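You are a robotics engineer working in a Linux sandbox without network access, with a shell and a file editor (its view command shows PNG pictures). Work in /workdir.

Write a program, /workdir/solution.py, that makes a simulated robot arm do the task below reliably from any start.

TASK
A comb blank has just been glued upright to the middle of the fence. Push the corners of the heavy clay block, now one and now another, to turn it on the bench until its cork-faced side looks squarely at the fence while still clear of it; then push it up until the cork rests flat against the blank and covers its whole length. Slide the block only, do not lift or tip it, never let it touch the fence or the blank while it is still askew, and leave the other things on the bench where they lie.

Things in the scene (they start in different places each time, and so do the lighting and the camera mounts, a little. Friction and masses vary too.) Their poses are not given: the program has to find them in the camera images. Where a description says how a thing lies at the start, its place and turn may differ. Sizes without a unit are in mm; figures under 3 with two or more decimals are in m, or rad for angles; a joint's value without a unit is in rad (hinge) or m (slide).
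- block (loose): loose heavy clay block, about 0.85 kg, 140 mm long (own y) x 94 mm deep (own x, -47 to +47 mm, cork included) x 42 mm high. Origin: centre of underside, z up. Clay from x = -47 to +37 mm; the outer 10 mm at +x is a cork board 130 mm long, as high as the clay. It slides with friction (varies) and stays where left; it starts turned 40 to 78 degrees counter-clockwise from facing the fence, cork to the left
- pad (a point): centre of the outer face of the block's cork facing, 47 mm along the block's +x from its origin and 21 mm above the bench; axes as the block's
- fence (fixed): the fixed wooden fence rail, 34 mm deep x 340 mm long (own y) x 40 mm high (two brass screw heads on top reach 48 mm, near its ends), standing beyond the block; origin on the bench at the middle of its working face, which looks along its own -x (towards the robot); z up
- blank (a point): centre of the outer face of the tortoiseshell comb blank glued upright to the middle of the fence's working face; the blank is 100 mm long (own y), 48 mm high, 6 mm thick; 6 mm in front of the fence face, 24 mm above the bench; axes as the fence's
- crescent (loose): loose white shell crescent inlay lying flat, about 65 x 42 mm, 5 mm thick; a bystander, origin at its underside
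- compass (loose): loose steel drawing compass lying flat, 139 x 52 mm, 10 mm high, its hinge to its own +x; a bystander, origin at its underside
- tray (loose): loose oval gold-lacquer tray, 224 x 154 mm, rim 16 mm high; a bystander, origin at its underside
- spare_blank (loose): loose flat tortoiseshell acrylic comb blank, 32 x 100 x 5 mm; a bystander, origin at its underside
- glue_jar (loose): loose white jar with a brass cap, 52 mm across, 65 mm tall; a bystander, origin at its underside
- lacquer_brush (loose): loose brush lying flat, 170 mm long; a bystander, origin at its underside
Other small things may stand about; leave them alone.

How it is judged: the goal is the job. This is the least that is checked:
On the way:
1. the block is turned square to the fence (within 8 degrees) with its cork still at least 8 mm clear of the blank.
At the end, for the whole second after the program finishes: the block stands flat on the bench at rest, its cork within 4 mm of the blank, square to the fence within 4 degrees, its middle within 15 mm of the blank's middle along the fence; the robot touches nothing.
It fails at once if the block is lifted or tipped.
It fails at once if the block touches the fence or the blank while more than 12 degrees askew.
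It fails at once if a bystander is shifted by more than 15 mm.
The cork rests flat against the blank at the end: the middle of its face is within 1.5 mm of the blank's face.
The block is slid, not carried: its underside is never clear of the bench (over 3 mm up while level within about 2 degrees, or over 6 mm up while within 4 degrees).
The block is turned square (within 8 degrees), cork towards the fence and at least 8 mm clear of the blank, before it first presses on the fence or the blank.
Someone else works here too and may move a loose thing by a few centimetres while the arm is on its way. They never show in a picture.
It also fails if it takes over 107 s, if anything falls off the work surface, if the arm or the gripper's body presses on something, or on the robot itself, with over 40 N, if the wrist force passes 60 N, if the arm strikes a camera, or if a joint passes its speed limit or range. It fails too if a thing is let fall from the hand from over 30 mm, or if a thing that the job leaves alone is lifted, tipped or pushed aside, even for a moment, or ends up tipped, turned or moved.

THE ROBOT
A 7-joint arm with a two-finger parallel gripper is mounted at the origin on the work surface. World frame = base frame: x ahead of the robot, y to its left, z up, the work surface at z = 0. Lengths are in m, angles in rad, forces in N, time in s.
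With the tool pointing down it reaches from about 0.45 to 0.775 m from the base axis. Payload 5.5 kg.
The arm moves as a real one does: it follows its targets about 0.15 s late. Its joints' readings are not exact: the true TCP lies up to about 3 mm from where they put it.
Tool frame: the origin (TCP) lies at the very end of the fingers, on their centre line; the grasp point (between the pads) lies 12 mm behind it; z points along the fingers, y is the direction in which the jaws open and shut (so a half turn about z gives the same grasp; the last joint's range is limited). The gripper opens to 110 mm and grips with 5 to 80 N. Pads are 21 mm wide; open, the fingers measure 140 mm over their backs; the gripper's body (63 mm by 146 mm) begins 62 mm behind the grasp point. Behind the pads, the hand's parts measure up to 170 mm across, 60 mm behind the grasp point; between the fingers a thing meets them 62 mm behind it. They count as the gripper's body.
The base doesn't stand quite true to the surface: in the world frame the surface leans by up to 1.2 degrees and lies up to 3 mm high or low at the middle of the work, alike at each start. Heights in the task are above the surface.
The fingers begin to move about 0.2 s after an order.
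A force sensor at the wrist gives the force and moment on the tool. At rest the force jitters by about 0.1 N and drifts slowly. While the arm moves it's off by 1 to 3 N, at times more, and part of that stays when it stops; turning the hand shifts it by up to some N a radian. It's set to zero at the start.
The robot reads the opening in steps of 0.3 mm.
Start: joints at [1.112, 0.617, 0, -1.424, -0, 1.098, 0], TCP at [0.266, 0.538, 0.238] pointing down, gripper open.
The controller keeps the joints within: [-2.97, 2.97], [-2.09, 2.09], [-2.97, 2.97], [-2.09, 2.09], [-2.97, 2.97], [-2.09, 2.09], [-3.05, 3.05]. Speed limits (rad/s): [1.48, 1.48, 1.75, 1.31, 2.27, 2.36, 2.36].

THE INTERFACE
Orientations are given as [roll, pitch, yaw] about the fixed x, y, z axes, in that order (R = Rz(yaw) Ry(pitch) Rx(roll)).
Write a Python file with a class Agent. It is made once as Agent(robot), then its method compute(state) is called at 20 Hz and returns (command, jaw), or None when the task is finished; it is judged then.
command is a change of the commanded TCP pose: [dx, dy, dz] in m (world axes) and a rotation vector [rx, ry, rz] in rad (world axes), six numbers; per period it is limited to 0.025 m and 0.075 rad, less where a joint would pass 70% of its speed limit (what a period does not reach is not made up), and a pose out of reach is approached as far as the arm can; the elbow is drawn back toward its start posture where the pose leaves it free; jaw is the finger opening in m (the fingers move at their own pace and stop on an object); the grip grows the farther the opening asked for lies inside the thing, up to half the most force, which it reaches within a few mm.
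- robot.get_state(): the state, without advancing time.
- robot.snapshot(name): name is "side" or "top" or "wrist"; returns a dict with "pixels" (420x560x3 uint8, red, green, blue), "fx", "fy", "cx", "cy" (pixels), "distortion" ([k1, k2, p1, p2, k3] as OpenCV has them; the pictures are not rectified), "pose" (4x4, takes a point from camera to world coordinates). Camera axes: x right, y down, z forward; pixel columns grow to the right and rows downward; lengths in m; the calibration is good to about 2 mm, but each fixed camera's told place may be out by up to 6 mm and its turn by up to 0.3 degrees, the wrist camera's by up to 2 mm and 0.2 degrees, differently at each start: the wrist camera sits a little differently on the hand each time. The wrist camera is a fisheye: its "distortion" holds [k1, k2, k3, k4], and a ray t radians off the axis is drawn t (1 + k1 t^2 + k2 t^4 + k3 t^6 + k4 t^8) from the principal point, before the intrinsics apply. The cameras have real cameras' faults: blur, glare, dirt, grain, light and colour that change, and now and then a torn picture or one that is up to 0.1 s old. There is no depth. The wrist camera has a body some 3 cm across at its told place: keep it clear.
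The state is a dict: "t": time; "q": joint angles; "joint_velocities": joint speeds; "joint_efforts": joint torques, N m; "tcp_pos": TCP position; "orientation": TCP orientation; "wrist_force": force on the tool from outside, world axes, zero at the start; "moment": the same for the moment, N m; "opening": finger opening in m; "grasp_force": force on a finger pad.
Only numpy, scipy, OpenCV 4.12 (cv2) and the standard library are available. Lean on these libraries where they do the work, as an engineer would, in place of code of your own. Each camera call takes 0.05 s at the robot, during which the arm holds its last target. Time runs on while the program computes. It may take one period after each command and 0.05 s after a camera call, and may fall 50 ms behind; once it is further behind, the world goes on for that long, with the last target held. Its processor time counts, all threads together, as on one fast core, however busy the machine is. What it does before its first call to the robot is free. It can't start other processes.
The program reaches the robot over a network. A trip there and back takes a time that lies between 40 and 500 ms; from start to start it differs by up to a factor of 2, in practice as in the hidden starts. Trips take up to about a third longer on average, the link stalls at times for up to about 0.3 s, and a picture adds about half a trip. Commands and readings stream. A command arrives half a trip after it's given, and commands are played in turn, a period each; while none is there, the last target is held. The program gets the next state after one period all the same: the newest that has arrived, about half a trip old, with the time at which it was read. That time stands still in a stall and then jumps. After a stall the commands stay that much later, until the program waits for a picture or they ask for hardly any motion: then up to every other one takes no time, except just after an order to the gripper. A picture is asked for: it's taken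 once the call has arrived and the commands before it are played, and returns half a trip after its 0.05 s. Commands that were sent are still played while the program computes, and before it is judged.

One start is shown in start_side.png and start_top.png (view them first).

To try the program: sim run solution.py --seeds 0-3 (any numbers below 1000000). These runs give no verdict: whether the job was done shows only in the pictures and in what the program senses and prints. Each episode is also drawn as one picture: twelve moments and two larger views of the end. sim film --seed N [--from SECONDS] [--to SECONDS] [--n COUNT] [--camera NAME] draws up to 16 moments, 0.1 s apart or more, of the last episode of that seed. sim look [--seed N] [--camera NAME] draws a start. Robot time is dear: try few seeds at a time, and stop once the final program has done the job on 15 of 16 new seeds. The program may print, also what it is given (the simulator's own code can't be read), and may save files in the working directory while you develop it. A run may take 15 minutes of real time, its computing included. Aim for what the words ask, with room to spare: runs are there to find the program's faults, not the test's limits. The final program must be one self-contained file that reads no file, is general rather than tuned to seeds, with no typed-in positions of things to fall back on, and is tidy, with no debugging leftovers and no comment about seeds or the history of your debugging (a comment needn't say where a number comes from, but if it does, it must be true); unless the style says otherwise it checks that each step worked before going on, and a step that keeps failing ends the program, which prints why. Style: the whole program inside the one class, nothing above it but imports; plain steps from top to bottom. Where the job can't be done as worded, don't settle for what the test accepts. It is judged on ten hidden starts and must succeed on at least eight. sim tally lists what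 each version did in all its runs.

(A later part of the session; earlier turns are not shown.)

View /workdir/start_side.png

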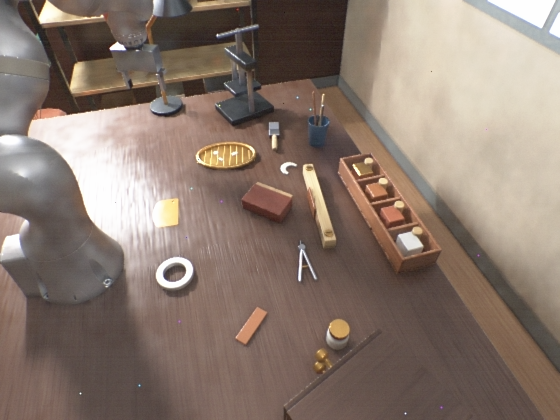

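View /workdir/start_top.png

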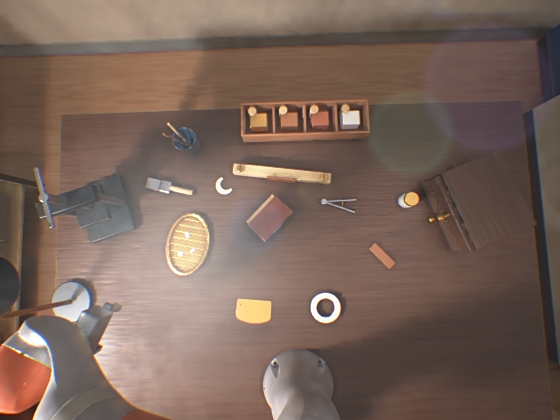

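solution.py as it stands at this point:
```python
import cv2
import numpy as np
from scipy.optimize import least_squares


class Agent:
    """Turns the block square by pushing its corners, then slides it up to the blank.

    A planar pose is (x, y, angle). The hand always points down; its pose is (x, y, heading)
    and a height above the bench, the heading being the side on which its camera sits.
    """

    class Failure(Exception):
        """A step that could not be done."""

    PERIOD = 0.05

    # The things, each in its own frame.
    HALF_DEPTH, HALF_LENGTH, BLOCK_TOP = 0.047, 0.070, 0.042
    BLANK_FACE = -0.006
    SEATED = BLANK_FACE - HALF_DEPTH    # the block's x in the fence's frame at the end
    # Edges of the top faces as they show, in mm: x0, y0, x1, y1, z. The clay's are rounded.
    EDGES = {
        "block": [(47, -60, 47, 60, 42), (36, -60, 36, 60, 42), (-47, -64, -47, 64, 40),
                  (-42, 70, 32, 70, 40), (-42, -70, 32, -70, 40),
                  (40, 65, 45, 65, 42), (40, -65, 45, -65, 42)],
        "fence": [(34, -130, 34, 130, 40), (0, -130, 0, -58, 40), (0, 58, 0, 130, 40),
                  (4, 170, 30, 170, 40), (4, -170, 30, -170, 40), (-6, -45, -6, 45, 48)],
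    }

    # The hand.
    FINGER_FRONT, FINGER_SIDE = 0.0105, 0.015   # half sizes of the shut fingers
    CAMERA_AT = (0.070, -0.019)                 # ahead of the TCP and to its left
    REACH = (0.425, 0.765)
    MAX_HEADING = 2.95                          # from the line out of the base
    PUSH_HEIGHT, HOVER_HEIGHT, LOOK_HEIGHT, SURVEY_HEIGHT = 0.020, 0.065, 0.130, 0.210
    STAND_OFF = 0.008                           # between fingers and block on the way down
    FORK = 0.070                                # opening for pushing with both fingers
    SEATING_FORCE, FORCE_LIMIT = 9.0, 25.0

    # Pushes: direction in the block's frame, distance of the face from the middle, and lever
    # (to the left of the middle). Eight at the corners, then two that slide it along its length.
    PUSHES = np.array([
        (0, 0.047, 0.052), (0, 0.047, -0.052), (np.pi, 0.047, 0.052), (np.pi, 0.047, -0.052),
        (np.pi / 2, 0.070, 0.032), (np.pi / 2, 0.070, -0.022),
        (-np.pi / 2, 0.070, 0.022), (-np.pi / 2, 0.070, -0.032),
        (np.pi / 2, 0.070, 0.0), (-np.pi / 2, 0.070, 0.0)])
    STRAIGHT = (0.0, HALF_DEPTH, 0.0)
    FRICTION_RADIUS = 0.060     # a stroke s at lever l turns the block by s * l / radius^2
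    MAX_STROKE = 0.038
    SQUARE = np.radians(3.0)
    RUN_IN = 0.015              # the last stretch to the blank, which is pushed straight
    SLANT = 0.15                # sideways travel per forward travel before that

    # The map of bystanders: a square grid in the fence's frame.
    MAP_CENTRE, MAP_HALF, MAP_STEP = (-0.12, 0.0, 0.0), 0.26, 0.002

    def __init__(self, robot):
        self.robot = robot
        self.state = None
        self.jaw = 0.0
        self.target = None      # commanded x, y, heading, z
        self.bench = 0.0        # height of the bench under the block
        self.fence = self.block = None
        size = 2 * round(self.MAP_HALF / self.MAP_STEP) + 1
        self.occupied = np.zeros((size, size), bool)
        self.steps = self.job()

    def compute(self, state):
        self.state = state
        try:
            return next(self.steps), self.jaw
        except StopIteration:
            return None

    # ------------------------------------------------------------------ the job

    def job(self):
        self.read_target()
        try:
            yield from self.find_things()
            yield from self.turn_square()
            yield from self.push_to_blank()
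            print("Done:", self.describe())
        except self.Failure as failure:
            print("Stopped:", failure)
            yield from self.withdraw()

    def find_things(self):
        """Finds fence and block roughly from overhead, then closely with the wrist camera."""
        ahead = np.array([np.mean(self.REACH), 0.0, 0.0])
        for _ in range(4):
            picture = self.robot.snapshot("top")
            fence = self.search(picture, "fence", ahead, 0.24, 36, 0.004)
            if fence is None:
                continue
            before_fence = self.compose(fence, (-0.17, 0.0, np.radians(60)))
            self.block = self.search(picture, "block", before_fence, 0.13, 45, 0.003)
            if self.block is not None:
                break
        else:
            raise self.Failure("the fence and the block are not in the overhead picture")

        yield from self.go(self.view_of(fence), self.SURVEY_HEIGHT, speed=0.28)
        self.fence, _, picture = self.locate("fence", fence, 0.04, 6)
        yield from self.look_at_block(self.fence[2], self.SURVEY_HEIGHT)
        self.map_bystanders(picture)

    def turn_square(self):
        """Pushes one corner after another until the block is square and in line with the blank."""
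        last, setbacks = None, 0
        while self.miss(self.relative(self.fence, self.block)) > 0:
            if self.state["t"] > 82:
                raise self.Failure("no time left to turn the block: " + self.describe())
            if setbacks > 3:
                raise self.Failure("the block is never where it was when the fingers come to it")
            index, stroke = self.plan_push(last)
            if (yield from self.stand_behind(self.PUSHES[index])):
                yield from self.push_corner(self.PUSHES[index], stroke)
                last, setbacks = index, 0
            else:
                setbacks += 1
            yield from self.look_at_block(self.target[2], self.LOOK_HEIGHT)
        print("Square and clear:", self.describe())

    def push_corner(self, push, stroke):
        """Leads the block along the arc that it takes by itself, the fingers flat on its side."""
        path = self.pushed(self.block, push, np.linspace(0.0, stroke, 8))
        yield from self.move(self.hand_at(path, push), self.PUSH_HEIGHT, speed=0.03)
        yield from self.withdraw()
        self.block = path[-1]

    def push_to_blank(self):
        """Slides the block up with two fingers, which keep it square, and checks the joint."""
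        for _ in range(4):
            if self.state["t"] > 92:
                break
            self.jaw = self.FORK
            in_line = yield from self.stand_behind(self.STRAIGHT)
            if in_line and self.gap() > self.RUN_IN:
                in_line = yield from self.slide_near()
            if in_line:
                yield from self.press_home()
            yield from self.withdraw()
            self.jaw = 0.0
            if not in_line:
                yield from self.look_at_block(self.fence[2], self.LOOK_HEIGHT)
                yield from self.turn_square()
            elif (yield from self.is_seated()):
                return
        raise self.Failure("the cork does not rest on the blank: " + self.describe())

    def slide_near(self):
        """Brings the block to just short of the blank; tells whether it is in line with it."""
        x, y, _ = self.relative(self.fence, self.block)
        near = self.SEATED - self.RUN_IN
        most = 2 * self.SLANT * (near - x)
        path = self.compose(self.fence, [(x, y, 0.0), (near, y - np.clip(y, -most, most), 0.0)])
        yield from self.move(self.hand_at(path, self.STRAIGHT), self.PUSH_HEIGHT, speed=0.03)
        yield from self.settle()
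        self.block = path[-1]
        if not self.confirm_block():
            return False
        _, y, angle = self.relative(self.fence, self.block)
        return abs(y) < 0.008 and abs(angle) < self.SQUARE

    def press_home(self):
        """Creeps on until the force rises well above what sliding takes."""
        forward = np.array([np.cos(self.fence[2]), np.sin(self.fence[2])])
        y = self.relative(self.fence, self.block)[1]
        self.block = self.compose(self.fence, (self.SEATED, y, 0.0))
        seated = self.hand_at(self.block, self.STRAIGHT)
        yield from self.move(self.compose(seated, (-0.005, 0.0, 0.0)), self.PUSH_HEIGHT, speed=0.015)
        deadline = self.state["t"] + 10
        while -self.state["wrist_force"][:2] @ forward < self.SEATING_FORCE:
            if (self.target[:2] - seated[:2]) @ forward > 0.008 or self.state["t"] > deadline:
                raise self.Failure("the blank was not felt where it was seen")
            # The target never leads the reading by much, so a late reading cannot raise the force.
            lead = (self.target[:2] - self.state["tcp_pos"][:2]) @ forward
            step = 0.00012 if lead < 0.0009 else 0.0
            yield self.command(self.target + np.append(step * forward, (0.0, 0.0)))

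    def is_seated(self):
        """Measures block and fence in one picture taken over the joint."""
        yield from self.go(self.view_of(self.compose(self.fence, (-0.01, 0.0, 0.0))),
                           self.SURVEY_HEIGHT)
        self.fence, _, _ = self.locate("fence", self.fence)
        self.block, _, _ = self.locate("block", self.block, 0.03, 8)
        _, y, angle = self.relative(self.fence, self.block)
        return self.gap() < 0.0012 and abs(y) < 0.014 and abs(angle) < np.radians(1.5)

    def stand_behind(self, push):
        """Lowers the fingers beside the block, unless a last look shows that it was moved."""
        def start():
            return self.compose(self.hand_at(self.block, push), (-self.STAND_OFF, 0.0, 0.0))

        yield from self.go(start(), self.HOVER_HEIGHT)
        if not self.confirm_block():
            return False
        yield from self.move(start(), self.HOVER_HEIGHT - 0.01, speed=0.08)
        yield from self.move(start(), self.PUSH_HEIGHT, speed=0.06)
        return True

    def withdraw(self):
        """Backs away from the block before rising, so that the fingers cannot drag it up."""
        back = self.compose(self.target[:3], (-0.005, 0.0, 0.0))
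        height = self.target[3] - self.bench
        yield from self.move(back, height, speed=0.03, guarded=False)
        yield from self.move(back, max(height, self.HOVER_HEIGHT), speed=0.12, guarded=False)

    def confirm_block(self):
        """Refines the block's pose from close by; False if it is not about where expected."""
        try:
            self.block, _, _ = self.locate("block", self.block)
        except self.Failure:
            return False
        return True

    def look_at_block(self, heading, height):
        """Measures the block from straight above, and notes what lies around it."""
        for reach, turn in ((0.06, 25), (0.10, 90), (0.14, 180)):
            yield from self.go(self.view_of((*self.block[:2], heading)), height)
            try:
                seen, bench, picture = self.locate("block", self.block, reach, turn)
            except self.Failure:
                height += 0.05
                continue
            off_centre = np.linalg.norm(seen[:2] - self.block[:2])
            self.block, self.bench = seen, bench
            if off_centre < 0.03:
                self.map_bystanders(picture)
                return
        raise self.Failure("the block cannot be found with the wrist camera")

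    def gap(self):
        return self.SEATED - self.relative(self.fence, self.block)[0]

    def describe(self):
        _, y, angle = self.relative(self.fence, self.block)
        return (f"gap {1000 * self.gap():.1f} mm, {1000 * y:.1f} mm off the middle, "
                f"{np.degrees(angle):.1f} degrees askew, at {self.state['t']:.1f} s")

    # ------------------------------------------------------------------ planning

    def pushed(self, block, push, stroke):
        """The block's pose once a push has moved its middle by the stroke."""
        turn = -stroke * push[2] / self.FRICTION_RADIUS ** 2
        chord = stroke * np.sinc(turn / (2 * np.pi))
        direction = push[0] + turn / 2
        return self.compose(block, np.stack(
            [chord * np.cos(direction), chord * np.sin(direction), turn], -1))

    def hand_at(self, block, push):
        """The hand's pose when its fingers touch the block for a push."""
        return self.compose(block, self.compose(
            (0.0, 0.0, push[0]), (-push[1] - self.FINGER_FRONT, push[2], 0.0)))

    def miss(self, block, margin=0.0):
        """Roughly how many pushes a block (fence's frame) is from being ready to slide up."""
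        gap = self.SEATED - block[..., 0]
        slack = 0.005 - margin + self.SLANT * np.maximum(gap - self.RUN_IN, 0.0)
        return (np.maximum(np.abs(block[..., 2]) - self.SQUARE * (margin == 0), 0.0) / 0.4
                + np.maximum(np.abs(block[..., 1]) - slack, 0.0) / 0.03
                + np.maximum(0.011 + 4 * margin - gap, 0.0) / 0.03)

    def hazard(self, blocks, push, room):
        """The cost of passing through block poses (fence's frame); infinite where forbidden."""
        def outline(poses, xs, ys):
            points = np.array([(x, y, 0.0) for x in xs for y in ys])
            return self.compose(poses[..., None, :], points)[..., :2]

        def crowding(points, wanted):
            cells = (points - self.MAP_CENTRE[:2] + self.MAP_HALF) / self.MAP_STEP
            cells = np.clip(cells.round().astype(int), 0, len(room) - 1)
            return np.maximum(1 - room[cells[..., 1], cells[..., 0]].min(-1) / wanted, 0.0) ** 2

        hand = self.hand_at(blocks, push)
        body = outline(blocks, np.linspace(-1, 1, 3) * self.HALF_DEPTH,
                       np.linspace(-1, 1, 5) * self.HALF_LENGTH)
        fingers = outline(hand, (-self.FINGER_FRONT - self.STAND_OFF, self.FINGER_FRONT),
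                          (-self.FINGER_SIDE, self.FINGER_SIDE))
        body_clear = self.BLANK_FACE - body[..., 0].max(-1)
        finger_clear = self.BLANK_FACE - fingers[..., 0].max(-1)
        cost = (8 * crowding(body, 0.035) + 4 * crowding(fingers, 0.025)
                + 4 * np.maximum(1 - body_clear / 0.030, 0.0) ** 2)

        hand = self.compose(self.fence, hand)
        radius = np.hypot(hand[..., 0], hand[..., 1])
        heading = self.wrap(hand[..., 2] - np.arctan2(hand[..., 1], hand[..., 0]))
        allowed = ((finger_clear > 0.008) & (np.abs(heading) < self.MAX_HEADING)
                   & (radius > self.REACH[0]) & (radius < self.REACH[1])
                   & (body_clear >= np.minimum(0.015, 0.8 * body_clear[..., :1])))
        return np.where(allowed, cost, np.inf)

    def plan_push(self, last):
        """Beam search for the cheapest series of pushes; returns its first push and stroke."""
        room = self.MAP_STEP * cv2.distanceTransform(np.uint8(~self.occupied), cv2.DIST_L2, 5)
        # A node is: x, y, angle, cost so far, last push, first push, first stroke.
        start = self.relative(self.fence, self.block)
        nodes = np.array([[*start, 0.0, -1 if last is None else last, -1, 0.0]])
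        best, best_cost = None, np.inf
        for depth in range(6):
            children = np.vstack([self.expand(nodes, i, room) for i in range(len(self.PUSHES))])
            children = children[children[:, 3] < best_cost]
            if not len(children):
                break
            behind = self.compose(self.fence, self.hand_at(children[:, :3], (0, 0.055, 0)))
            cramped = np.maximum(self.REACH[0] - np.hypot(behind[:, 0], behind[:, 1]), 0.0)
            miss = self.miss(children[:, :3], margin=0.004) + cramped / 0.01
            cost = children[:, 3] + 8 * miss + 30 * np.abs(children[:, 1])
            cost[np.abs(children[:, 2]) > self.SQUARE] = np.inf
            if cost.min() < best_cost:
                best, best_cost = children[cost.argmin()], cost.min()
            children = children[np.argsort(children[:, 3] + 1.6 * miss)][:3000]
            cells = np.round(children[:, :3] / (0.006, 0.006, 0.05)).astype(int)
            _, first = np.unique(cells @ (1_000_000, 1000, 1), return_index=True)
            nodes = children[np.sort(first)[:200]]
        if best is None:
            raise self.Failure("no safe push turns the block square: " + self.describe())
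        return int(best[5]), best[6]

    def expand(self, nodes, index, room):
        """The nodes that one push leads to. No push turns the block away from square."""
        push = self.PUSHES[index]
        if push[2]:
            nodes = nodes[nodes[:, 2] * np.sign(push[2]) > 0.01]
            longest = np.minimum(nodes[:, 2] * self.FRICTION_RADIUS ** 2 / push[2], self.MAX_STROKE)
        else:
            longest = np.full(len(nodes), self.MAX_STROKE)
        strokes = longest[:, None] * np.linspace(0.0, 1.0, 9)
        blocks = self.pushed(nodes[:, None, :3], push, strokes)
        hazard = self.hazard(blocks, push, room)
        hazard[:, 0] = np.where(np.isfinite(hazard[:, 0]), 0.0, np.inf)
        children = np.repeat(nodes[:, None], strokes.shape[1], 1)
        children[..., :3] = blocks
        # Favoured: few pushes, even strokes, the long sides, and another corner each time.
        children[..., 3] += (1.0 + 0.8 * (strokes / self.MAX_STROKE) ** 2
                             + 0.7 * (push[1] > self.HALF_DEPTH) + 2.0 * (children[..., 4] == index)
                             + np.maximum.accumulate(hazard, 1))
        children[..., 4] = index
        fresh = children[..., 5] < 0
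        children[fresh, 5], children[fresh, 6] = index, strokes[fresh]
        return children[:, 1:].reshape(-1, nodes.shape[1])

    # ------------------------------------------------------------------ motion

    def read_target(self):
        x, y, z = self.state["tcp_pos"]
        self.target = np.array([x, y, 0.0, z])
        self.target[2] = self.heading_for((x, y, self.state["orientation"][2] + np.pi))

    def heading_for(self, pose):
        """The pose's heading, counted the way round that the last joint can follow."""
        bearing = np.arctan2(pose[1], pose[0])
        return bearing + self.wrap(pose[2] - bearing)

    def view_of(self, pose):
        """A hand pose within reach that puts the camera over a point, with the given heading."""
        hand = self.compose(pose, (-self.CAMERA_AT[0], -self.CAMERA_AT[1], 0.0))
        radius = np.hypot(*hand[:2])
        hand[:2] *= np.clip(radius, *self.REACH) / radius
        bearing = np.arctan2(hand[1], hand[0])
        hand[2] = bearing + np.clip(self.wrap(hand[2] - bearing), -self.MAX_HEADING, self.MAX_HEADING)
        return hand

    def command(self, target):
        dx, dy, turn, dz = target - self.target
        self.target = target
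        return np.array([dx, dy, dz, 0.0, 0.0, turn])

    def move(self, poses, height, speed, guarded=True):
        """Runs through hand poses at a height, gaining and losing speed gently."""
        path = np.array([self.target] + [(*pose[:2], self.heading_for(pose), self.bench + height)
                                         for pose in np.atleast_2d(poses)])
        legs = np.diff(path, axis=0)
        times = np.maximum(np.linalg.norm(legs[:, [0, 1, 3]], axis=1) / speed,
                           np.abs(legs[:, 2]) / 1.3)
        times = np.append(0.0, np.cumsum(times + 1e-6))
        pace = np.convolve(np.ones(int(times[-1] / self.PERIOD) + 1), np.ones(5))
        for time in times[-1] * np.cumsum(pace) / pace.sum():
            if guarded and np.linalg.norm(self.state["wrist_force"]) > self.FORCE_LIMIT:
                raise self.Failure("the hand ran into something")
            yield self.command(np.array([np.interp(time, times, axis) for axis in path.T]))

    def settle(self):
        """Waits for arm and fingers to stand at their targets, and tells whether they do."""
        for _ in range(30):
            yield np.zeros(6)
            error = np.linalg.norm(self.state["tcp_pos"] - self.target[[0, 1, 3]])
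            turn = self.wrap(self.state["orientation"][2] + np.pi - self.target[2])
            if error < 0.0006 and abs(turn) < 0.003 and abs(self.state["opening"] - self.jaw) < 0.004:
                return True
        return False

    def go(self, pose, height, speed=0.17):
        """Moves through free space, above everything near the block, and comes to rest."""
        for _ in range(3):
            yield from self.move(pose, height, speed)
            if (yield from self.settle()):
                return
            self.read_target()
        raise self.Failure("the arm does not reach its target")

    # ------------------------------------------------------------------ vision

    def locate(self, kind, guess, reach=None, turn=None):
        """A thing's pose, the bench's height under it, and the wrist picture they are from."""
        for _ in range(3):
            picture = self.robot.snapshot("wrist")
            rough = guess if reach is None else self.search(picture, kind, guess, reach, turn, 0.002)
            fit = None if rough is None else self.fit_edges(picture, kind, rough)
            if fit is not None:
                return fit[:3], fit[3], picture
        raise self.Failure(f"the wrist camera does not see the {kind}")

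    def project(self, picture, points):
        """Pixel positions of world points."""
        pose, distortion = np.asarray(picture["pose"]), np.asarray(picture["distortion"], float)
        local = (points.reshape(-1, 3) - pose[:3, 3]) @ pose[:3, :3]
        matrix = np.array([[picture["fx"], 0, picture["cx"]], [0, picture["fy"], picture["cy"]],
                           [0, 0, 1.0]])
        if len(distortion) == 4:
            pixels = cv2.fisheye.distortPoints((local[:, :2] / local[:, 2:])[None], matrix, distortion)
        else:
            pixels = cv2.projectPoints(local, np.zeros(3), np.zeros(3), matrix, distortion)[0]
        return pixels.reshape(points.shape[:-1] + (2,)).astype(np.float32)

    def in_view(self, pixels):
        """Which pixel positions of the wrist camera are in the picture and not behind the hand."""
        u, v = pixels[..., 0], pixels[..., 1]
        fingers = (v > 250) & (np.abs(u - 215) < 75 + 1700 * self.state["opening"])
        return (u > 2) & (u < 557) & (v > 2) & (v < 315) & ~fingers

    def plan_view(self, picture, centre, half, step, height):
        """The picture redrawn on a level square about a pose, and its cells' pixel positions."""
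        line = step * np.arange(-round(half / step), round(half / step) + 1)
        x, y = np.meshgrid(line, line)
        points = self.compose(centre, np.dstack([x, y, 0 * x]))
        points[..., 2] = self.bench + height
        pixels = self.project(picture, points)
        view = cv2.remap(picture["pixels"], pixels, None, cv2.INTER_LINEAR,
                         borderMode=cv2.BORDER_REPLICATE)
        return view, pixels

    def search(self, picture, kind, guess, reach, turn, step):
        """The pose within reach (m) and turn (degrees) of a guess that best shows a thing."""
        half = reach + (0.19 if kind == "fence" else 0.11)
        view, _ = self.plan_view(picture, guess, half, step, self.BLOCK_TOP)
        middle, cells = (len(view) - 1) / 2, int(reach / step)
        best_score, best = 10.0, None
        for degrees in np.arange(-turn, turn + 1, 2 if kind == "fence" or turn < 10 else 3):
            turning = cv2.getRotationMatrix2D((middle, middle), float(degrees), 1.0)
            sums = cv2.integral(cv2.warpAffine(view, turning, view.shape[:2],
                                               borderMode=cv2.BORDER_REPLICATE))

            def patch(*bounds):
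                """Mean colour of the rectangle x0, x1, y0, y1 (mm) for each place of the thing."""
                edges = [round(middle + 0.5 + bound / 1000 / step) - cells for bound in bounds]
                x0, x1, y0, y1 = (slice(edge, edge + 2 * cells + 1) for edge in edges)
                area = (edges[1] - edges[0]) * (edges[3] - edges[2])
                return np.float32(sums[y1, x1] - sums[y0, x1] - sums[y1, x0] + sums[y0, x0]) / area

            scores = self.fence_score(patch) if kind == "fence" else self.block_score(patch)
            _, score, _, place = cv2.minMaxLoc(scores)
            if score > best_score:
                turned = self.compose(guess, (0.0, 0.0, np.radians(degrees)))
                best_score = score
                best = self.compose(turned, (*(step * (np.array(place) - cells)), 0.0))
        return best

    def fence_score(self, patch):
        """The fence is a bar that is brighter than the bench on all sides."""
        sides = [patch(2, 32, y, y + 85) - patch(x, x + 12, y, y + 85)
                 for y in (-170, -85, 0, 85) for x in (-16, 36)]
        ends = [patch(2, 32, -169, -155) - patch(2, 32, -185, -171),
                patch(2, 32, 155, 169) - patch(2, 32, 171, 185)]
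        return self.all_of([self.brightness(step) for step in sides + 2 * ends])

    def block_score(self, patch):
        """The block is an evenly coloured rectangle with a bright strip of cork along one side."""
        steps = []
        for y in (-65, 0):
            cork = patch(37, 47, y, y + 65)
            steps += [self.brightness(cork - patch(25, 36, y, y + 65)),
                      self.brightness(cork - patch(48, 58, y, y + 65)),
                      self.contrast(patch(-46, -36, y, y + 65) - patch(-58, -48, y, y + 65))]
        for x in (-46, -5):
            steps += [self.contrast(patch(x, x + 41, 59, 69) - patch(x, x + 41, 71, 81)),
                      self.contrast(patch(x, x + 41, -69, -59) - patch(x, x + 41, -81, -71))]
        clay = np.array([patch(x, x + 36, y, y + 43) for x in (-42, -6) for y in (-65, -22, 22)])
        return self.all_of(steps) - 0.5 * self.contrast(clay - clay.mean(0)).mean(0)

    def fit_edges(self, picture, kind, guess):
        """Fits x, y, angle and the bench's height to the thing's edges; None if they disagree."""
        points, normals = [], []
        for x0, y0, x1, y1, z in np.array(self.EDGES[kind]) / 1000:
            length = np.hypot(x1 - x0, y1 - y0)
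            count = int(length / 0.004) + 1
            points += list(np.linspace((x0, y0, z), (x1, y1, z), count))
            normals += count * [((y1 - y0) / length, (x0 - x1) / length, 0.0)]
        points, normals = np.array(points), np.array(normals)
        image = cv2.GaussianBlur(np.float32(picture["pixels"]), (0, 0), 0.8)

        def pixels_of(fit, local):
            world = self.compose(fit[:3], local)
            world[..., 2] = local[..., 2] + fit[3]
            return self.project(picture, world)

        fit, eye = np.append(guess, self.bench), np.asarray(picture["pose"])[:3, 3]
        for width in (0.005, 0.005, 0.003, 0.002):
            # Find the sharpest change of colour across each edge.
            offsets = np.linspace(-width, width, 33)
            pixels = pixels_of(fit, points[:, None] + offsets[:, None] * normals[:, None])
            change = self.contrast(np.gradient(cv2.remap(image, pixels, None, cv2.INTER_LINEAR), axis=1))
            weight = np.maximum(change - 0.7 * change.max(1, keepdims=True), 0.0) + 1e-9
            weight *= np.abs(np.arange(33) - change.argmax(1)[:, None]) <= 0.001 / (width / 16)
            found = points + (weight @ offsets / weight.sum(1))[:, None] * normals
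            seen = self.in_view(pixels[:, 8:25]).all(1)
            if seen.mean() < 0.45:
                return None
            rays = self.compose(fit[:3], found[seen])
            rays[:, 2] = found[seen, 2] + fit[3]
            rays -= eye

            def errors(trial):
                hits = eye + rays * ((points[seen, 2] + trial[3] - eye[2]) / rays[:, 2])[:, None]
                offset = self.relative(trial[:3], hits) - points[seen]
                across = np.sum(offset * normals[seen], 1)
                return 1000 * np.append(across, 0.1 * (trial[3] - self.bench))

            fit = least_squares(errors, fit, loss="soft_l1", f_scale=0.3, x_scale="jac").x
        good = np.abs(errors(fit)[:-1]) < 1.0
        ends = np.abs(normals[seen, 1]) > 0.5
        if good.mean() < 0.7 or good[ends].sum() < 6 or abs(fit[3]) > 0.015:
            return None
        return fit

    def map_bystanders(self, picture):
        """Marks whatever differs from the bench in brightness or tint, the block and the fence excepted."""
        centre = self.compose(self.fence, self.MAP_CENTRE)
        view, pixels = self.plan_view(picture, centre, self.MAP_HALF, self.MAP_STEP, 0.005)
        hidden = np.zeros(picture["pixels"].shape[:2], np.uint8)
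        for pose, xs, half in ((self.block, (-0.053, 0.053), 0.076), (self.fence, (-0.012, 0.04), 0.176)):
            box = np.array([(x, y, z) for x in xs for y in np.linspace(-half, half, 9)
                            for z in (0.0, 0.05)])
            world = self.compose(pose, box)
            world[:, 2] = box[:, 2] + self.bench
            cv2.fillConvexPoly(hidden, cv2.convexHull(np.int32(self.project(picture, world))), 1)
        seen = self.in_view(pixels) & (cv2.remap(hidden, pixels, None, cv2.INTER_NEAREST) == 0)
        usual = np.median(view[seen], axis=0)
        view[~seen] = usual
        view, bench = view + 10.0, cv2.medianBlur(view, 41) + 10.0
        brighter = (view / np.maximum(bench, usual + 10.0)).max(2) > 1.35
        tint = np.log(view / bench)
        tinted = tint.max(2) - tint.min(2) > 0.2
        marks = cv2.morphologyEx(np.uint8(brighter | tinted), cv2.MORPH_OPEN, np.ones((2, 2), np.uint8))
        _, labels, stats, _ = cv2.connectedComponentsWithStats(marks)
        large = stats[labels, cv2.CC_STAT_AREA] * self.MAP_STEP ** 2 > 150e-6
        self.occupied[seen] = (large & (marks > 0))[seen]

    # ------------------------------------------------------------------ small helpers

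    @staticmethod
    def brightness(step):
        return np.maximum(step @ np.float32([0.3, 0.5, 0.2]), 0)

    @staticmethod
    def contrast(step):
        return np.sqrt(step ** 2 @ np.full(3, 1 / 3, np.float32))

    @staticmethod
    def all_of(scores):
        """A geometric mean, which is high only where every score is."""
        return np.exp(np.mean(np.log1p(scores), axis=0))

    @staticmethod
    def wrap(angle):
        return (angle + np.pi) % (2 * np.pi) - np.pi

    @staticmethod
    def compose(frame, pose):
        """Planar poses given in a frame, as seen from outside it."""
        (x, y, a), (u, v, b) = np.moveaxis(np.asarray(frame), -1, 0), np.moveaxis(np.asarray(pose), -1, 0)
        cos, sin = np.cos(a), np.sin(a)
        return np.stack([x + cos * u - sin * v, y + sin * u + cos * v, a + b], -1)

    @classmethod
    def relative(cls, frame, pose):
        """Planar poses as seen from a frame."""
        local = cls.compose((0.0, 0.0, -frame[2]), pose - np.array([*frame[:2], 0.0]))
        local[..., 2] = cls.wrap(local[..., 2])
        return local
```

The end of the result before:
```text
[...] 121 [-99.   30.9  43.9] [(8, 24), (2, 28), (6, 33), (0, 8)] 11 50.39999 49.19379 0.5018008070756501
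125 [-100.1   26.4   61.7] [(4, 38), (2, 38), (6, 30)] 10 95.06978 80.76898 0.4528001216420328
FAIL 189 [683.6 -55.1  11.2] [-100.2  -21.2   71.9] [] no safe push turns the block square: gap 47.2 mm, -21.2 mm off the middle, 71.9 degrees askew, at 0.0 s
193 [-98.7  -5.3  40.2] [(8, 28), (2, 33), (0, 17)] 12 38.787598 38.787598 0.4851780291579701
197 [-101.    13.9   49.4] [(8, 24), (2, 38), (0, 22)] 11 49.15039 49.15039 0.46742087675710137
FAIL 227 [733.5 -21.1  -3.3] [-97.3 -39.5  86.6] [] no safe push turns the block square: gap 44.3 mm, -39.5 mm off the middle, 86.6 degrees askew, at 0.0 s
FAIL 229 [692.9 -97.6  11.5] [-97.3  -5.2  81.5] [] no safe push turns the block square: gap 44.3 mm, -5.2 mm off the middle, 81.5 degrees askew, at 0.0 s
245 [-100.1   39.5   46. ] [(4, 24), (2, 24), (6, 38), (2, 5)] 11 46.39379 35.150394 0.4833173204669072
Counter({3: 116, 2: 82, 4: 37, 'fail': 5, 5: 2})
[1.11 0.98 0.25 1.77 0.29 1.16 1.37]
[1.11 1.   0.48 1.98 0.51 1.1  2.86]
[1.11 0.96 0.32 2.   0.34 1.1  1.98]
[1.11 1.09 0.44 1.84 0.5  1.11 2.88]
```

```bash
cd /workdir; python3 - <<'E'
s=open('solution.py').read()
def rep(a,b):
    global s
    assert a in s,a
    s=s.replace(a,b)
i=s.index("    # Pushes:"); j=s.index("    STRAIGHT =")
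s=s[:i]+'''    # Pushes: direction in the block's frame, distance of the face from the middle, and lever
    # (to the left of the middle).
    PUSHES = np.array([
        (0, 0.047, 0.052), (0, 0.047, -0.052),                      # corners of the back
        (np.pi, 0.047, 0.052), (np.pi, 0.047, -0.052),              # corners of the cork
        (np.pi / 2, 0.070, 0.032), (np.pi / 2, 0.070, -0.022),      # corners of the right end
        (-np.pi / 2, 0.070, 0.022), (-np.pi / 2, 0.070, -0.032),    # corners of the left end
        (np.pi, 0.047, 0.038),                                      # cork, when near the fence
        (np.pi / 2, 0.070, 0.0), (-np.pi / 2, 0.070, 0.0)])         # slides along its length
'''+s[j:]
rep('''        children[..., 3] += (1.0 + 0.8 * (strokes / self.MAX_STROKE) ** 2
                             + 0.7 * (push[1] > self.HALF_DEPTH) + 2.0 * (children[..., 4] == index)
''','''        previous = self.PUSHES[children[..., 4].astype(int)]
        same_corner = (previous[..., 0] == push[0]) & (previous[..., 2] * push[2] > 0)
        children[..., 3] += (1.0 + 0.8 * (strokes / self.MAX_STROKE) ** 2
                             + 0.7 * (abs(push[2]) < 0.05) + 2.0 * same_corner
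''')
rep("even strokes, the long sides, and","even strokes, long levers, and")
rep("        for depth in range(6):","        for _ in range(6):")
open('solution.py','w').write(s)
E
python3 mc.py; cat solution.py devtail.py > dev.py; sim run dev.py --seeds 100-105 | grep -v 'drawn\|belief  seen'
```

```text
9 [-93.9  12.7  75.1] [(8, 19), (4, 28), (2, 28), (0, 32)] 8 65.119385 32.787598 0.5590218638221058
33 [-165.   -55.4   66.8] [(0, 38), (2, 24), (4, 30)] 57 10.7876 10.7876 0.4779263547133666
69 [-134.9  -62.6   63.3] [(0, 38), (8, 19), (4, 35)] 27 11.2 11.2 0.5353551714489452
75 [-95.4 -49.6  75.9] [(8, 33), (9, 28), (0, 28), (4, 38), (0, 16)] 10 36.356594 4.3938 0.5550712417818553
89 [-98.2 -33.   43.7] [(9, 38), (2, 14), (0, 37)] 10 15.5938 14.0 0.5697237328238045
113 [-101.8    8.8   62.2] [(4, 19), (2, 38), (0, 26)] 12 54.33179 34.375195 0.5090966921864802
123 [-99.   30.9  43.9] [(9, 24), (2, 28), (6, 33), (0, 8)] 11 50.39999 49.19379 0.5018008070756501
127 [-100.1   26.4   61.7] [(8, 38), (0, 10), (8, 19), (0, 24)] 10 95.06978 84.69458 0.5036607570391909
183 [-102.    36.6   53.2] [(8, 38), (0, 4), (2, 30)] 12 59.575188 46.75659 0.48446637199132386
229 [-97.3 -39.5  86.6] [(0, 5), (8, 24), (4, 38), (0, 24), (2, 13), (4, 34)] 12 22.787598 0.0 0.5382855403101832
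Counter({3: 138, 2: 74, 4: 24, 5: 1, 6: 1})
seed 100: ran (45.83 s, 0.16 s of it while the program computed)
  peaks (forces smoothed over 0.04 s; joint_speed as a share of its limit): {'wrist_N': 13.12, 'joint_speed': 0.55}
  printed:
      t=5.0 block belief [-127.7   -2.4   72.1] seen [-125.8    7.    74. ] z -3.6
    PUSH 0 14
      t=6.9 block belief [-125.8    7.    74. ] seen [-124.8    5.3   73.8] z -1.7
      t=11.8 block belief [-119.5   18.5   62. ] seen [-119.7   18.4   61.8] z -3.4
    PUSH 2 38
      t=15.1 block belief [-119.7   18.4   61.8] seen [-119.8   19.4   61.5] z -2.0
      t=21.6 block belief [-145.9   -7.5   30.1] seen [-145.    -6.2   29.8] z -1.7
    PUSH 0 36
      t=25.0 block belief [-145.    -6.2   29.8] seen [-145.9   -7.7   29.7] z -1.1
      t=31.4 block belief [-111.6    1.5   -0. ] seen [-113.1    0.8   -0.9] z -1.3
    Square and clear: gap 60.1 mm, 0.8 mm off the middle, -0.9 degrees askew, at 31.4 s
      t=32.6 block belief [-113.1    0.8   -0.9] seen [-113.     0.4   -1. ] z -1.5
      t=36.4 block belief [-68.   0.   0.] seen [-68.4   0.6  -0.1] z -1.7
      slide force 2.6 contact at -46.4 dur 4.65
      t=43.9 block belief [-52.7   0.7  -0. ] seen [-52.7   2.   -0.1] z -3.1
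    Done: gap -0.3 mm, 2.0 mm off the middle, -0.1 degrees askew, at 43.9 s
    /workdir/d/r_14.pkl
seed 101: ran (39.52 s, 0.07 s of it while the program computed)
  peaks (forces smoothed over 0.04 s; joint_speed as a share of its limit): {'wrist_N': 13.32, 'joint_speed': 0.53}
  printed:
      t=5.2 block belief [-147.9   28.2   53.4] seen [-145.9   26.8   53.6] z -2.4
    PUSH 2 38
      t=7.9 block belief [-145.9   26.8   53.6] seen [-146.3   27.    53.7] z -2.6
      t=14.7 block belief [-175.9    3.9   22.2] seen [-174.4    4.7   22.3] z -3.2
    PUSH 0 27
      t=18.3 block belief [-174.4    4.7   22.3] seen [-175.1    3.4   22. ] z -1.7
      t=24.1 block belief [-148.8    8.4   -0.3] seen [-149.8    7.9   -0.9] z -1.4
    Square and clear: gap 96.8 mm, 7.9 mm off the middle, -0.9 degrees askew, at 24.1 s
      t=25.4 block belief [-149.8    7.9   -0.9] seen [-149.5    8.3   -1.1] z -3.0
      t=30.5 block belief [-68.   0.   0.] seen [-68.1   0.1   0.1] z -1.9
      slide force 0.8 contact at -47.3 dur 4.2
      t=37.5 block belief [-52.7   0.1   0.1] seen [-53.1   0.7   0.6] z -4.4
    Done: gap 0.1 mm, 0.7 mm off the middle, 0.6 degrees askew, at 37.5 s
    /workdir/d/r_12.pkl
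seed 102: ran (47.41 s, 0.12 s of it while the program computed)
  peaks (forces smoothed over 0.04 s; joint_speed as a share of its limit): {'wrist_N': 12.47, 'joint_speed': 0.54}
  printed:
      t=5.1 block belief [-133.6    2.2   60.2] seen [-134.6   -0.6   61.1] z -5.6
    PUSH 0 19
      t=7.6 block belief [-134.6   -0.6   61.1] seen [-135.5   -0.5   61. ] z -2.8
      t=13.3 block belief [-124.1   14.6   45.3] seen [-123.    14.9   44.2] z -4.4
    PUSH 2 28
      t=16.9 block belief [-123.    14.9   44.2] seen [-125.4   12.8   44.1] z -3.6
      t=23.0 block belief [-149.3   -2.3   20.5] seen [-148.7   -1.9   19.9] z -6.0
    PUSH 0 24
      t=26.6 block belief [-148.7   -1.9   19.9] seen [-147.    -1.2   19.7] z -2.6
      t=32.5 block belief [-123.4    2.9   -0.2] seen [-122.6    2.2   -1.3] z -5.0
    Square and clear: gap 69.6 mm, 2.2 mm off the middle, -1.3 degrees askew, at 32.5 s
      t=33.9 block belief [-122.6    2.2   -1.3] seen [-122.8    1.8   -1.5] z -4.4
      t=38.2 block belief [-68.   0.   0.] seen [-66.4   0.5   0.1] z -3.5
      slide force 2.2 contact at -49.1 dur 4.0
      t=45.3 block belief [-52.5   0.6   0. ] seen [-53.    1.5   0.3] z -5.9
    Done: gap 0.0 mm, 1.5 mm off the middle, 0.3 degrees askew, at 45.3 s
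    /workdir/d/r_15.pkl
seed 103: ran (46.65 s, 0.14 s of it while the program computed)
  peaks (forces smoothed over 0.04 s; joint_speed as a share of its limit): {'wrist_N': 13.31, 'joint_speed': 0.55}
  printed:
      t=5.6 block belief [-128.2   -9.    65.4] seen [-129.6  -23.5   64.5] z -2.6
    PUSH 0 24
      t=7.9 block belief [-129.6  -23.5   64.5] seen [-129.1  -23.8   64.8] z -2.2
      t=13.6 block belief [-115.6   -4.4   45.2] seen [-115.3   -4.3   44.6] z -5.0
    PUSH 2 14
      t=17.1 block belief [-115.3   -4.3   44.6] seen [-116.8   -2.    44.8] z -3.9
      t=22.3 block belief [-127.8  -11.    33. ] seen [-126.3   -9.8   33. ] z -5.3
    PUSH 0 38
      t=26.0 block belief [-126.3   -9.8   33. ] seen [-126.3  -12.9   32.8] z -2.5
      t=32.6 block belief [-90.4  -1.9   1.4] seen [-91.3  -2.9   0.5] z -2.4
    Square and clear: gap 38.3 mm, -2.9 mm off the middle, 0.5 degrees askew, at 32.6 s
      t=34.0 block belief [-91.3  -2.9   0.5] seen [-91.6  -3.1   0.5] z -2.3
      t=37.2 block belief [-68.   0.   0.] seen [-67.9  -0.1  -0.2] z -2.3
      slide force 1.8 contact at -47.8 dur 4.25
      t=44.5 block belief [-52.6  -0.    0.1] seen [-53.    0.6   0.3] z -6.1
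    Done: gap 0.0 mm, 0.6 mm off the middle, 0.3 degrees askew, at 44.5 s
    /workdir/d/r_13.pkl
seed 104: ran (49.28 s, 0.16 s of it while the program computed)
  peaks (forces smoothed over 0.04 s; joint_speed as a share of its limit): {'wrist_N': 13.3, 'joint_speed': 0.54}
  printed:
      t=4.8 block belief [-149.8   17.3   54.2] seen [-143.7   16.9   55.6] z -3.5
    PUSH 9 28
      t=7.8 block belief [-143.7   16.9   55.6] seen [-144.4   14.3   55.8] z -2.5
      t=12.8 block belief [-167.9   30.4   55.8] seen [-167.2   30.9   55.9] z -3.1
    PUSH 2 38
      t=17.5 block belief [-167.2   30.9   55.9] seen [-167.9   32.1   55.8] z -1.2
      t=24.0 block belief [-196.6    7.9   24.4] seen [-194.8    9.1   23.9] z -3.1
    PUSH 0 29
      t=27.4 block belief [-194.8    9.1   23.9] seen [-195.5    8.2   23.9] z -2.1
      t=33.3 block belief [-167.4   14.2   -0. ] seen [-167.8   14.4   -0.9] z -4.1
    Square and clear: gap 114.8 mm, 14.4 mm off the middle, -0.9 degrees askew, at 33.3 s
      t=34.6 block belief [-167.8   14.4   -0.9] seen [-168.1   14.7   -1. ] z -2.7
      t=40.3 block belief [-68.  -0.   0.] seen [-67.8   0.7   0. ] z -2.7
      slide force 2.1 contact at -47.4 dur 4.2
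      t=47.4 block belief [-52.6   0.6   0. ] seen [-52.8   1.2   0.3] z -6.0
    Done: gap -0.2 mm, 1.2 mm off the middle, 0.3 degrees askew, at 47.4 s
    /workdir/d/r_16.pkl
seed 105: ran (45.19 s, 0.15 s of it while the program computed)
  peaks (forces smoothed over 0.04 s; joint_speed as a share of its limit): {'wrist_N': 13.22, 'joint_speed': 0.54}
  printed:
      t=4.8 block belief [-137.4   -7.8   59.3] seen [-143.5  -16.1   60.3] z -3.4
    PUSH 0 28
      t=6.8 block belief [-143.5  -16.1   60.3] seen [-142.7  -15.3   60. ] z -2.0
      t=12.9 block belief [-123.9    5.8   36.4] seen [-122.9    6.1   35.5] z -3.2
    PUSH 2 24
      t=16.5 block belief [-122.9    6.1   35.5] seen [-127.2    7.5   35.5] z -1.8
      t=22.1 block belief [-148.5   -2.8   15.8] seen [-147.8   -2.9   15.6] z -4.1
    PUSH 0 19
      t=25.7 block belief [-147.8   -2.9   15.6] seen [-145.3   -6.    15.4] z -1.6
      t=31.1 block belief [-126.7   -3.5   -0.3] seen [-125.7   -3.5   -0.9] z -3.8
    Square and clear: gap 72.7 mm, -3.5 mm off the middle, -0.9 degrees askew, at 31.1 s
      t=32.5 block belief [-125.7   -3.5   -0.9] seen [-126.2   -3.7   -1.1] z -2.8
      t=36.7 block belief [-68.   0.   0.] seen [-66.7   0.5   0.1] z -1.9
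      slide force 0.6 contact at -49.1 dur 3.5
      t=43.2 block belief [-52.4   0.2   0.1] seen [-52.8   1.    0.4] z -6.1
    Done: gap -0.2 mm, 1.0 mm off the middle, 0.4 degrees askew, at 43.2 s
    /workdir/d/r_17.pkl
6 run
```

```bash
cd /workdir; cat > show.py <<'E'
import numpy as np,cv2,pickle,sys
from solution import Agent
T=[]
for i in sys.argv[1:]:
    f,l,m=pickle.load(open(f'd/r_{i}.pkl','rb')); a=Agent(None); a.fence=f[0][3][:3]; a.bench=-.003
    c=a.compose(a.fence,a.MAP_CENTRE); pv=lambda p:a.plan_view(p,c,a.MAP_HALF,a.MAP_STEP,.005)[0]
    v=pv(f[1][0]); w=v.copy(); w[m[0][0]]=(0,255,0); w2=v.copy(); w2[m[-1][0]]=(0,255,255)
    e=pv(f[-1][0]); s=pv(f[0][0]); d=np.dstack([s[...,1],e[...,1],e[...,1]])
    T.append(np.vstack([w,w2,d,e])[...,::-1])
cv2.imwrite('m.png',np.hstack(T))
E
python3 show.py 14 12 15 13 16 17 11
```

View /workdir/m.png

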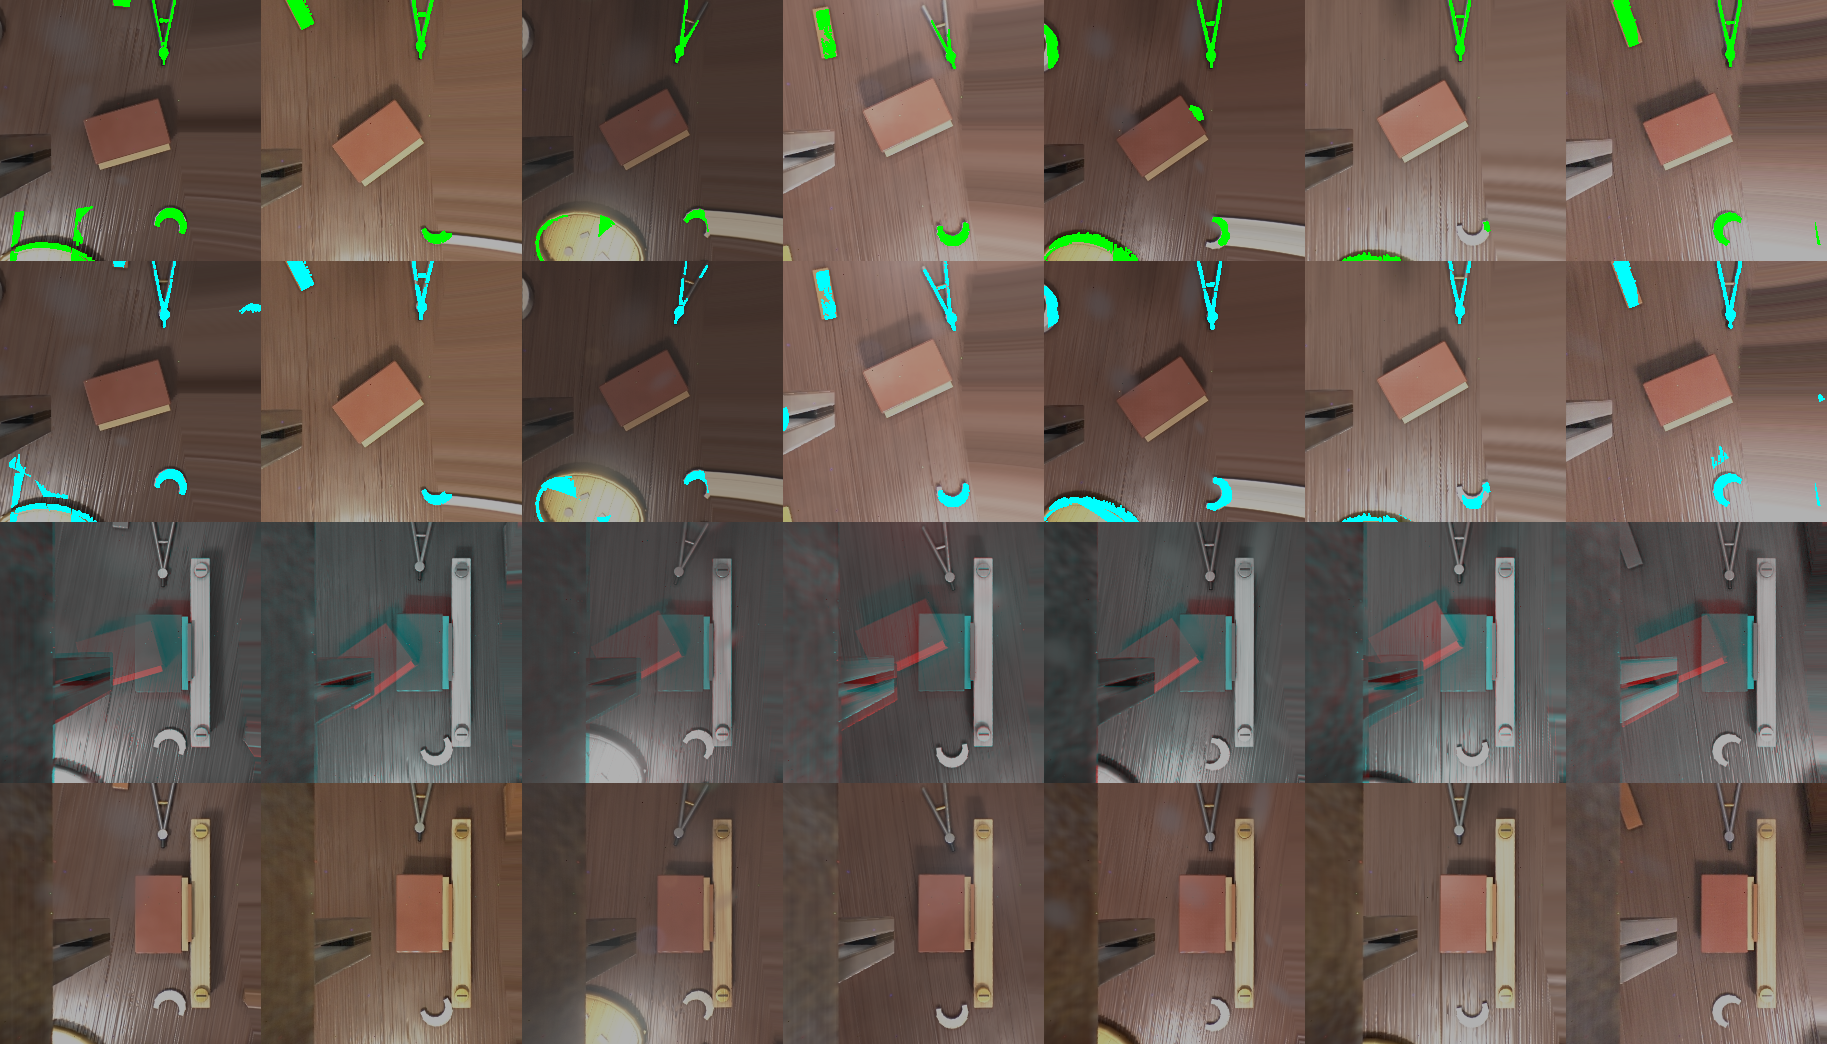

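```bash
cd /workdir; python3 - <<'E'
s=open('solution.py').read()
def rep(a,b):
    global s
    assert a in s,a
    s=s.replace(a,b)
rep('''    PUSH_HEIGHT, HOVER_HEIGHT, LOOK_HEIGHT, SURVEY_HEIGHT = 0.020, 0.065, 0.130, 0.210
''','''    PUSH_HEIGHT, HOVER_HEIGHT = 0.020, 0.065
    LOOK_HEIGHT, FENCE_HEIGHT, SURVEY_HEIGHT = 0.130, 0.210, 0.270
''')
rep('''        yield from self.go(self.view_of(fence), self.SURVEY_HEIGHT, speed=0.28)
        self.fence, _, picture = self.locate("fence", fence, 0.04, 6)
        yield from self.look_at_block(self.fence[2], self.SURVEY_HEIGHT)
        self.map_bystanders(picture)
''','''        yield from self.go(self.view_of(fence), self.FENCE_HEIGHT, speed=0.28)
        self.fence, _, _ = self.locate("fence", fence, 0.04, 6)
        yield from self.look_at_block(self.fence[2], self.SURVEY_HEIGHT)
''')
rep('''        """Measures block and fence in one picture taken over the joint."""
        yield from self.go(self.view_of(self.compose(self.fence, (-0.01, 0.0, 0.0))),
                           self.SURVEY_HEIGHT)
''','''        """Measures block and fence from one place over the joint, so camera errors cancel."""
        joint = self.compose(self.fence, (self.BLANK_FACE, 0.0, 0.0))
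        yield from self.go(self.view_of(joint), self.FENCE_HEIGHT)
''')
rep("            # The target never leads the reading by much, so a late reading cannot raise the force.","            # The target never leads the reading by much: that bounds the force if the link stalls.")
rep('''        def crowding(points, wanted):
            cells = (points - self.MAP_CENTRE[:2] + self.MAP_HALF) / self.MAP_STEP
            cells = np.clip(cells.round().astype(int), 0, len(room) - 1)
            return np.maximum(1 - room[cells[..., 1], cells[..., 0]].min(-1) / wanted, 0.0) ** 2
''','''        def least_room(points):
            cells = (points - self.MAP_CENTRE[:2] + self.MAP_HALF) / self.MAP_STEP
            cells = np.clip(cells.round().astype(int), 0, len(room) - 1)
            return room[cells[..., 1], cells[..., 0]].min(-1)

        def crowding(clearance, wanted):
            return np.maximum(1 - clearance / wanted, 0.0) ** 2
''')
rep('''np.linspace(-1, 1, 3) * self.HALF_DEPTH,
                       np.linspace(-1, 1, 5) * self.HALF_LENGTH)''','''np.linspace(-1, 1, 5) * self.HALF_DEPTH,
                       np.linspace(-1, 1, 7) * self.HALF_LENGTH)''')
rep('''        cost = (8 * crowding(body, 0.035) + 4 * crowding(fingers, 0.025)
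                + 4 * np.maximum(1 - body_clear / 0.030, 0.0) ** 2)
''','''        body_room = least_room(body)
        cost = (8 * crowding(body_room, 0.035) + 60 * crowding(body_room, 0.016)
                + 4 * crowding(least_room(fingers), 0.025) + 4 * crowding(body_clear, 0.030))
''')
rep('''        hand[2] = bearing + np.clip(self.wrap(hand[2] - bearing), -self.MAX_HEADING, self.MAX_HEADING)
''','''        heading = np.clip(self.wrap(hand[2] - bearing), -self.MAX_HEADING, self.MAX_HEADING)
        hand[2] = bearing + heading
''')
rep('''        (x, y, a), (u, v, b) = np.moveaxis(np.asarray(frame), -1, 0), np.moveaxis(np.asarray(pose), -1, 0)
''','''        x, y, a = np.moveaxis(np.asarray(frame), -1, 0)
        u, v, b = np.moveaxis(np.asarray(pose), -1, 0)
''')
rep('''        for pose, xs, half in ((self.block, (-0.053, 0.053), 0.076), (self.fence, (-0.012, 0.04), 0.176)):
''','''        for pose, xs, half in ((self.block, (-0.053, 0.053), 0.076),
                               (self.fence, (-0.012, 0.040), 0.176)):
''')
rep('''            change = self.contrast(np.gradient(cv2.remap(image, pixels, None, cv2.INTER_LINEAR), axis=1))
''','''            profiles = cv2.remap(image, pixels, None, cv2.INTER_LINEAR)
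            change = self.contrast(np.gradient(profiles, axis=1))
''')
rep("weight *= np.abs(np.arange(33) - change.argmax(1)[:, None]) <= 0.001 / (width / 16)","weight *= np.abs(offsets - offsets[change.argmax(1), None]) <= 0.00101")
rep('''            rays = self.compose(fit[:3], found[seen])''','''
            # Move the model until its edges meet the rays through those places.
            rays = self.compose(fit[:3], found[seen])''')
rep('''        """The cost of passing through block poses (fence's frame); infinite where forbidden."""''','''        """The cost of passing through block poses (fence's frame); infinite where forbidden.

        Room is a map of the distance to the nearest bystander.
        """''')
rep('''        """Roughly how many pushes a block (fence's frame) is from being ready to slide up."""
''','''        """Roughly how many pushes a block (fence's frame) is from being ready to slide up.

        With a margin the demands are stricter, so that a plan still holds after small errors.
        """
''')
rep("        """+'''"""Beam search for the cheapest series of pushes; returns its first push and stroke."""''',"        "+'''"""Beam search for the cheapest series of pushes; returns its first push and stroke."""''')
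rep('''            behind = self.compose(self.fence, self.hand_at(''','''            # A series may end once the block is square and the hand can get behind it.
            behind = self.compose(self.fence, self.hand_at(''')
rep('''            children = children[np.argsort(''','''            # Go on from the most promising nodes, one for each neighbourhood.
            children = children[np.argsort(''')
open('solution.py','w').write(s)
E
python3 mc.py
cat > fake.py <<'E'
_B=Agent
class Agent(_B):
    n=0
    def stand_behind(s,push):
        s.n+=1
        if s.n in (1,3) or (push is s.STRAIGHT and not hasattr(s,'did')):
            if push is s.STRAIGHT: s.did=1
            s.block=s.compose(s.block,{1:(-.011,.0,0),3:(.025,-.025,.15)}.get(s.n,(0,.02,0))); print('CORRUPT')
        return (yield from super().stand_behind(push))
    def is_seated(s):
        r=yield from super().is_seated()
        if not hasattr(s,'again'): s.again=1; print('FORCE RETRY'); return False
        return r
E
cat solution.py devtail.py fake.py > dev2.py; sim run dev2.py --seeds 106 | grep -v 'drawn\|belief  seen'
```

```text
9 [-93.9  12.7  75.1] [(8, 19), (4, 28), (2, 28), (0, 32)] 8 65.119385 32.787598 0.5590218638221058
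33 [-165.   -55.4   66.8] [(0, 38), (2, 24), (4, 30)] 57 10.7876 10.7876 0.4779263547133666
69 [-134.9  -62.6   63.3] [(0, 38), (8, 19), (4, 35)] 27 11.2 11.2 0.5353551714489452
75 [-95.4 -49.6  75.9] [(8, 33), (9, 28), (0, 28), (4, 38), (0, 16)] 10 36.356594 4.3938 0.5550712417818553
89 [-98.2 -33.   43.7] [(9, 38), (2, 14), (0, 37)] 10 15.5938 14.0 0.5697237328238045
113 [-101.8    8.8   62.2] [(4, 19), (2, 38), (0, 26)] 12 54.33179 34.375195 0.5090966921864802
123 [-99.   30.9  43.9] [(9, 24), (2, 28), (6, 33), (0, 8)] 11 50.39999 49.19379 0.5018008070756501
127 [-100.1   26.4   61.7] [(8, 38), (0, 10), (8, 19), (0, 24)] 10 95.06978 84.69458 0.5036607570391909
183 [-102.    36.6   53.2] [(8, 38), (0, 4), (2, 30)] 12 59.575188 46.75659 0.48446637199132386
229 [-97.3 -39.5  86.6] [(0, 5), (8, 24), (4, 38), (0, 24), (2, 13), (4, 34)] 12 22.787598 0.0 0.5382855403101832
Counter({3: 138, 2: 74, 4: 24, 5: 1, 6: 1})
seed 106: ran (52.96 s, 0.22 s of it while the program computed)
  peaks (forces smoothed over 0.04 s; joint_speed as a share of its limit): {'wrist_N': 13.55, 'joint_speed': 0.55}
  printed:
      t=5.6 block belief [-127.2  -25.6   45.5] seen [-125.3  -21.1   47.2] z -6.7
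    PUSH 4 33
    CORRUPT
      FIT FAILED block 8.4333
      FIT FAILED block 8.4333
      t=8.4 block belief [-132.8  -29.2   47.2] seen [-134.1  -28.3   47.1] z -7.2
      t=14.5 block belief [-154.8   -2.4   30.2] seen [-144.2    3.5   28.9] z -5.0
    PUSH 2 35
      t=19.1 block belief [-144.2    3.5   28.9] seen [-145.9    3.    28.7] z -1.8
      t=25.4 block belief [-179.3   -5.4   -0.2] seen [-178.5   -4.6   -1.1] z -2.3
    Square and clear: gap 125.5 mm, -4.6 mm off the middle, -1.1 degrees askew, at 25.4 s
    CORRUPT
      FIT FAILED block 28.8583
      FIT FAILED block 28.8583
      FIT FAILED block 28.8583
      t=31.3 block belief [-154.   -30.1    7.5] seen [-177.4   -5.    -1.2] z -1.9
      t=32.4 block belief [-177.4   -5.    -1.2] seen [-177.2   -4.9   -1.2] z -1.4
    Square and clear: gap 124.2 mm, -4.9 mm off the middle, -1.2 degrees askew, at 32.4 s
      t=33.7 block belief [-177.2   -4.9   -1.2] seen [-177.3   -5.2   -1.2] z -1.9
      t=39.6 block belief [-68.   0.   0.] seen [-67.    0.4  -0.2] z -1.8
      slide force 0.9 contact at -48.8 dur 3.9000000000000004
      t=46.3 block belief [-52.9   0.3   0. ] seen [-52.9   1.3  -0.1] z -3.3
    FORCE RETRY
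      FIT FAILED block 48.225
      FIT FAILED block 48.225
      FIT FAILED block 48.225
      t=50.6 block belief [-52.9   1.3  -0.1] seen [-52.6   1.1  -0.1] z -3.6
    Stopped: no safe push turns the block square: gap -0.4 mm, 1.1 mm off the middle, -0.1 degrees askew, at 50.6 s
    /workdir/d/r_18.pkl
1 run
```

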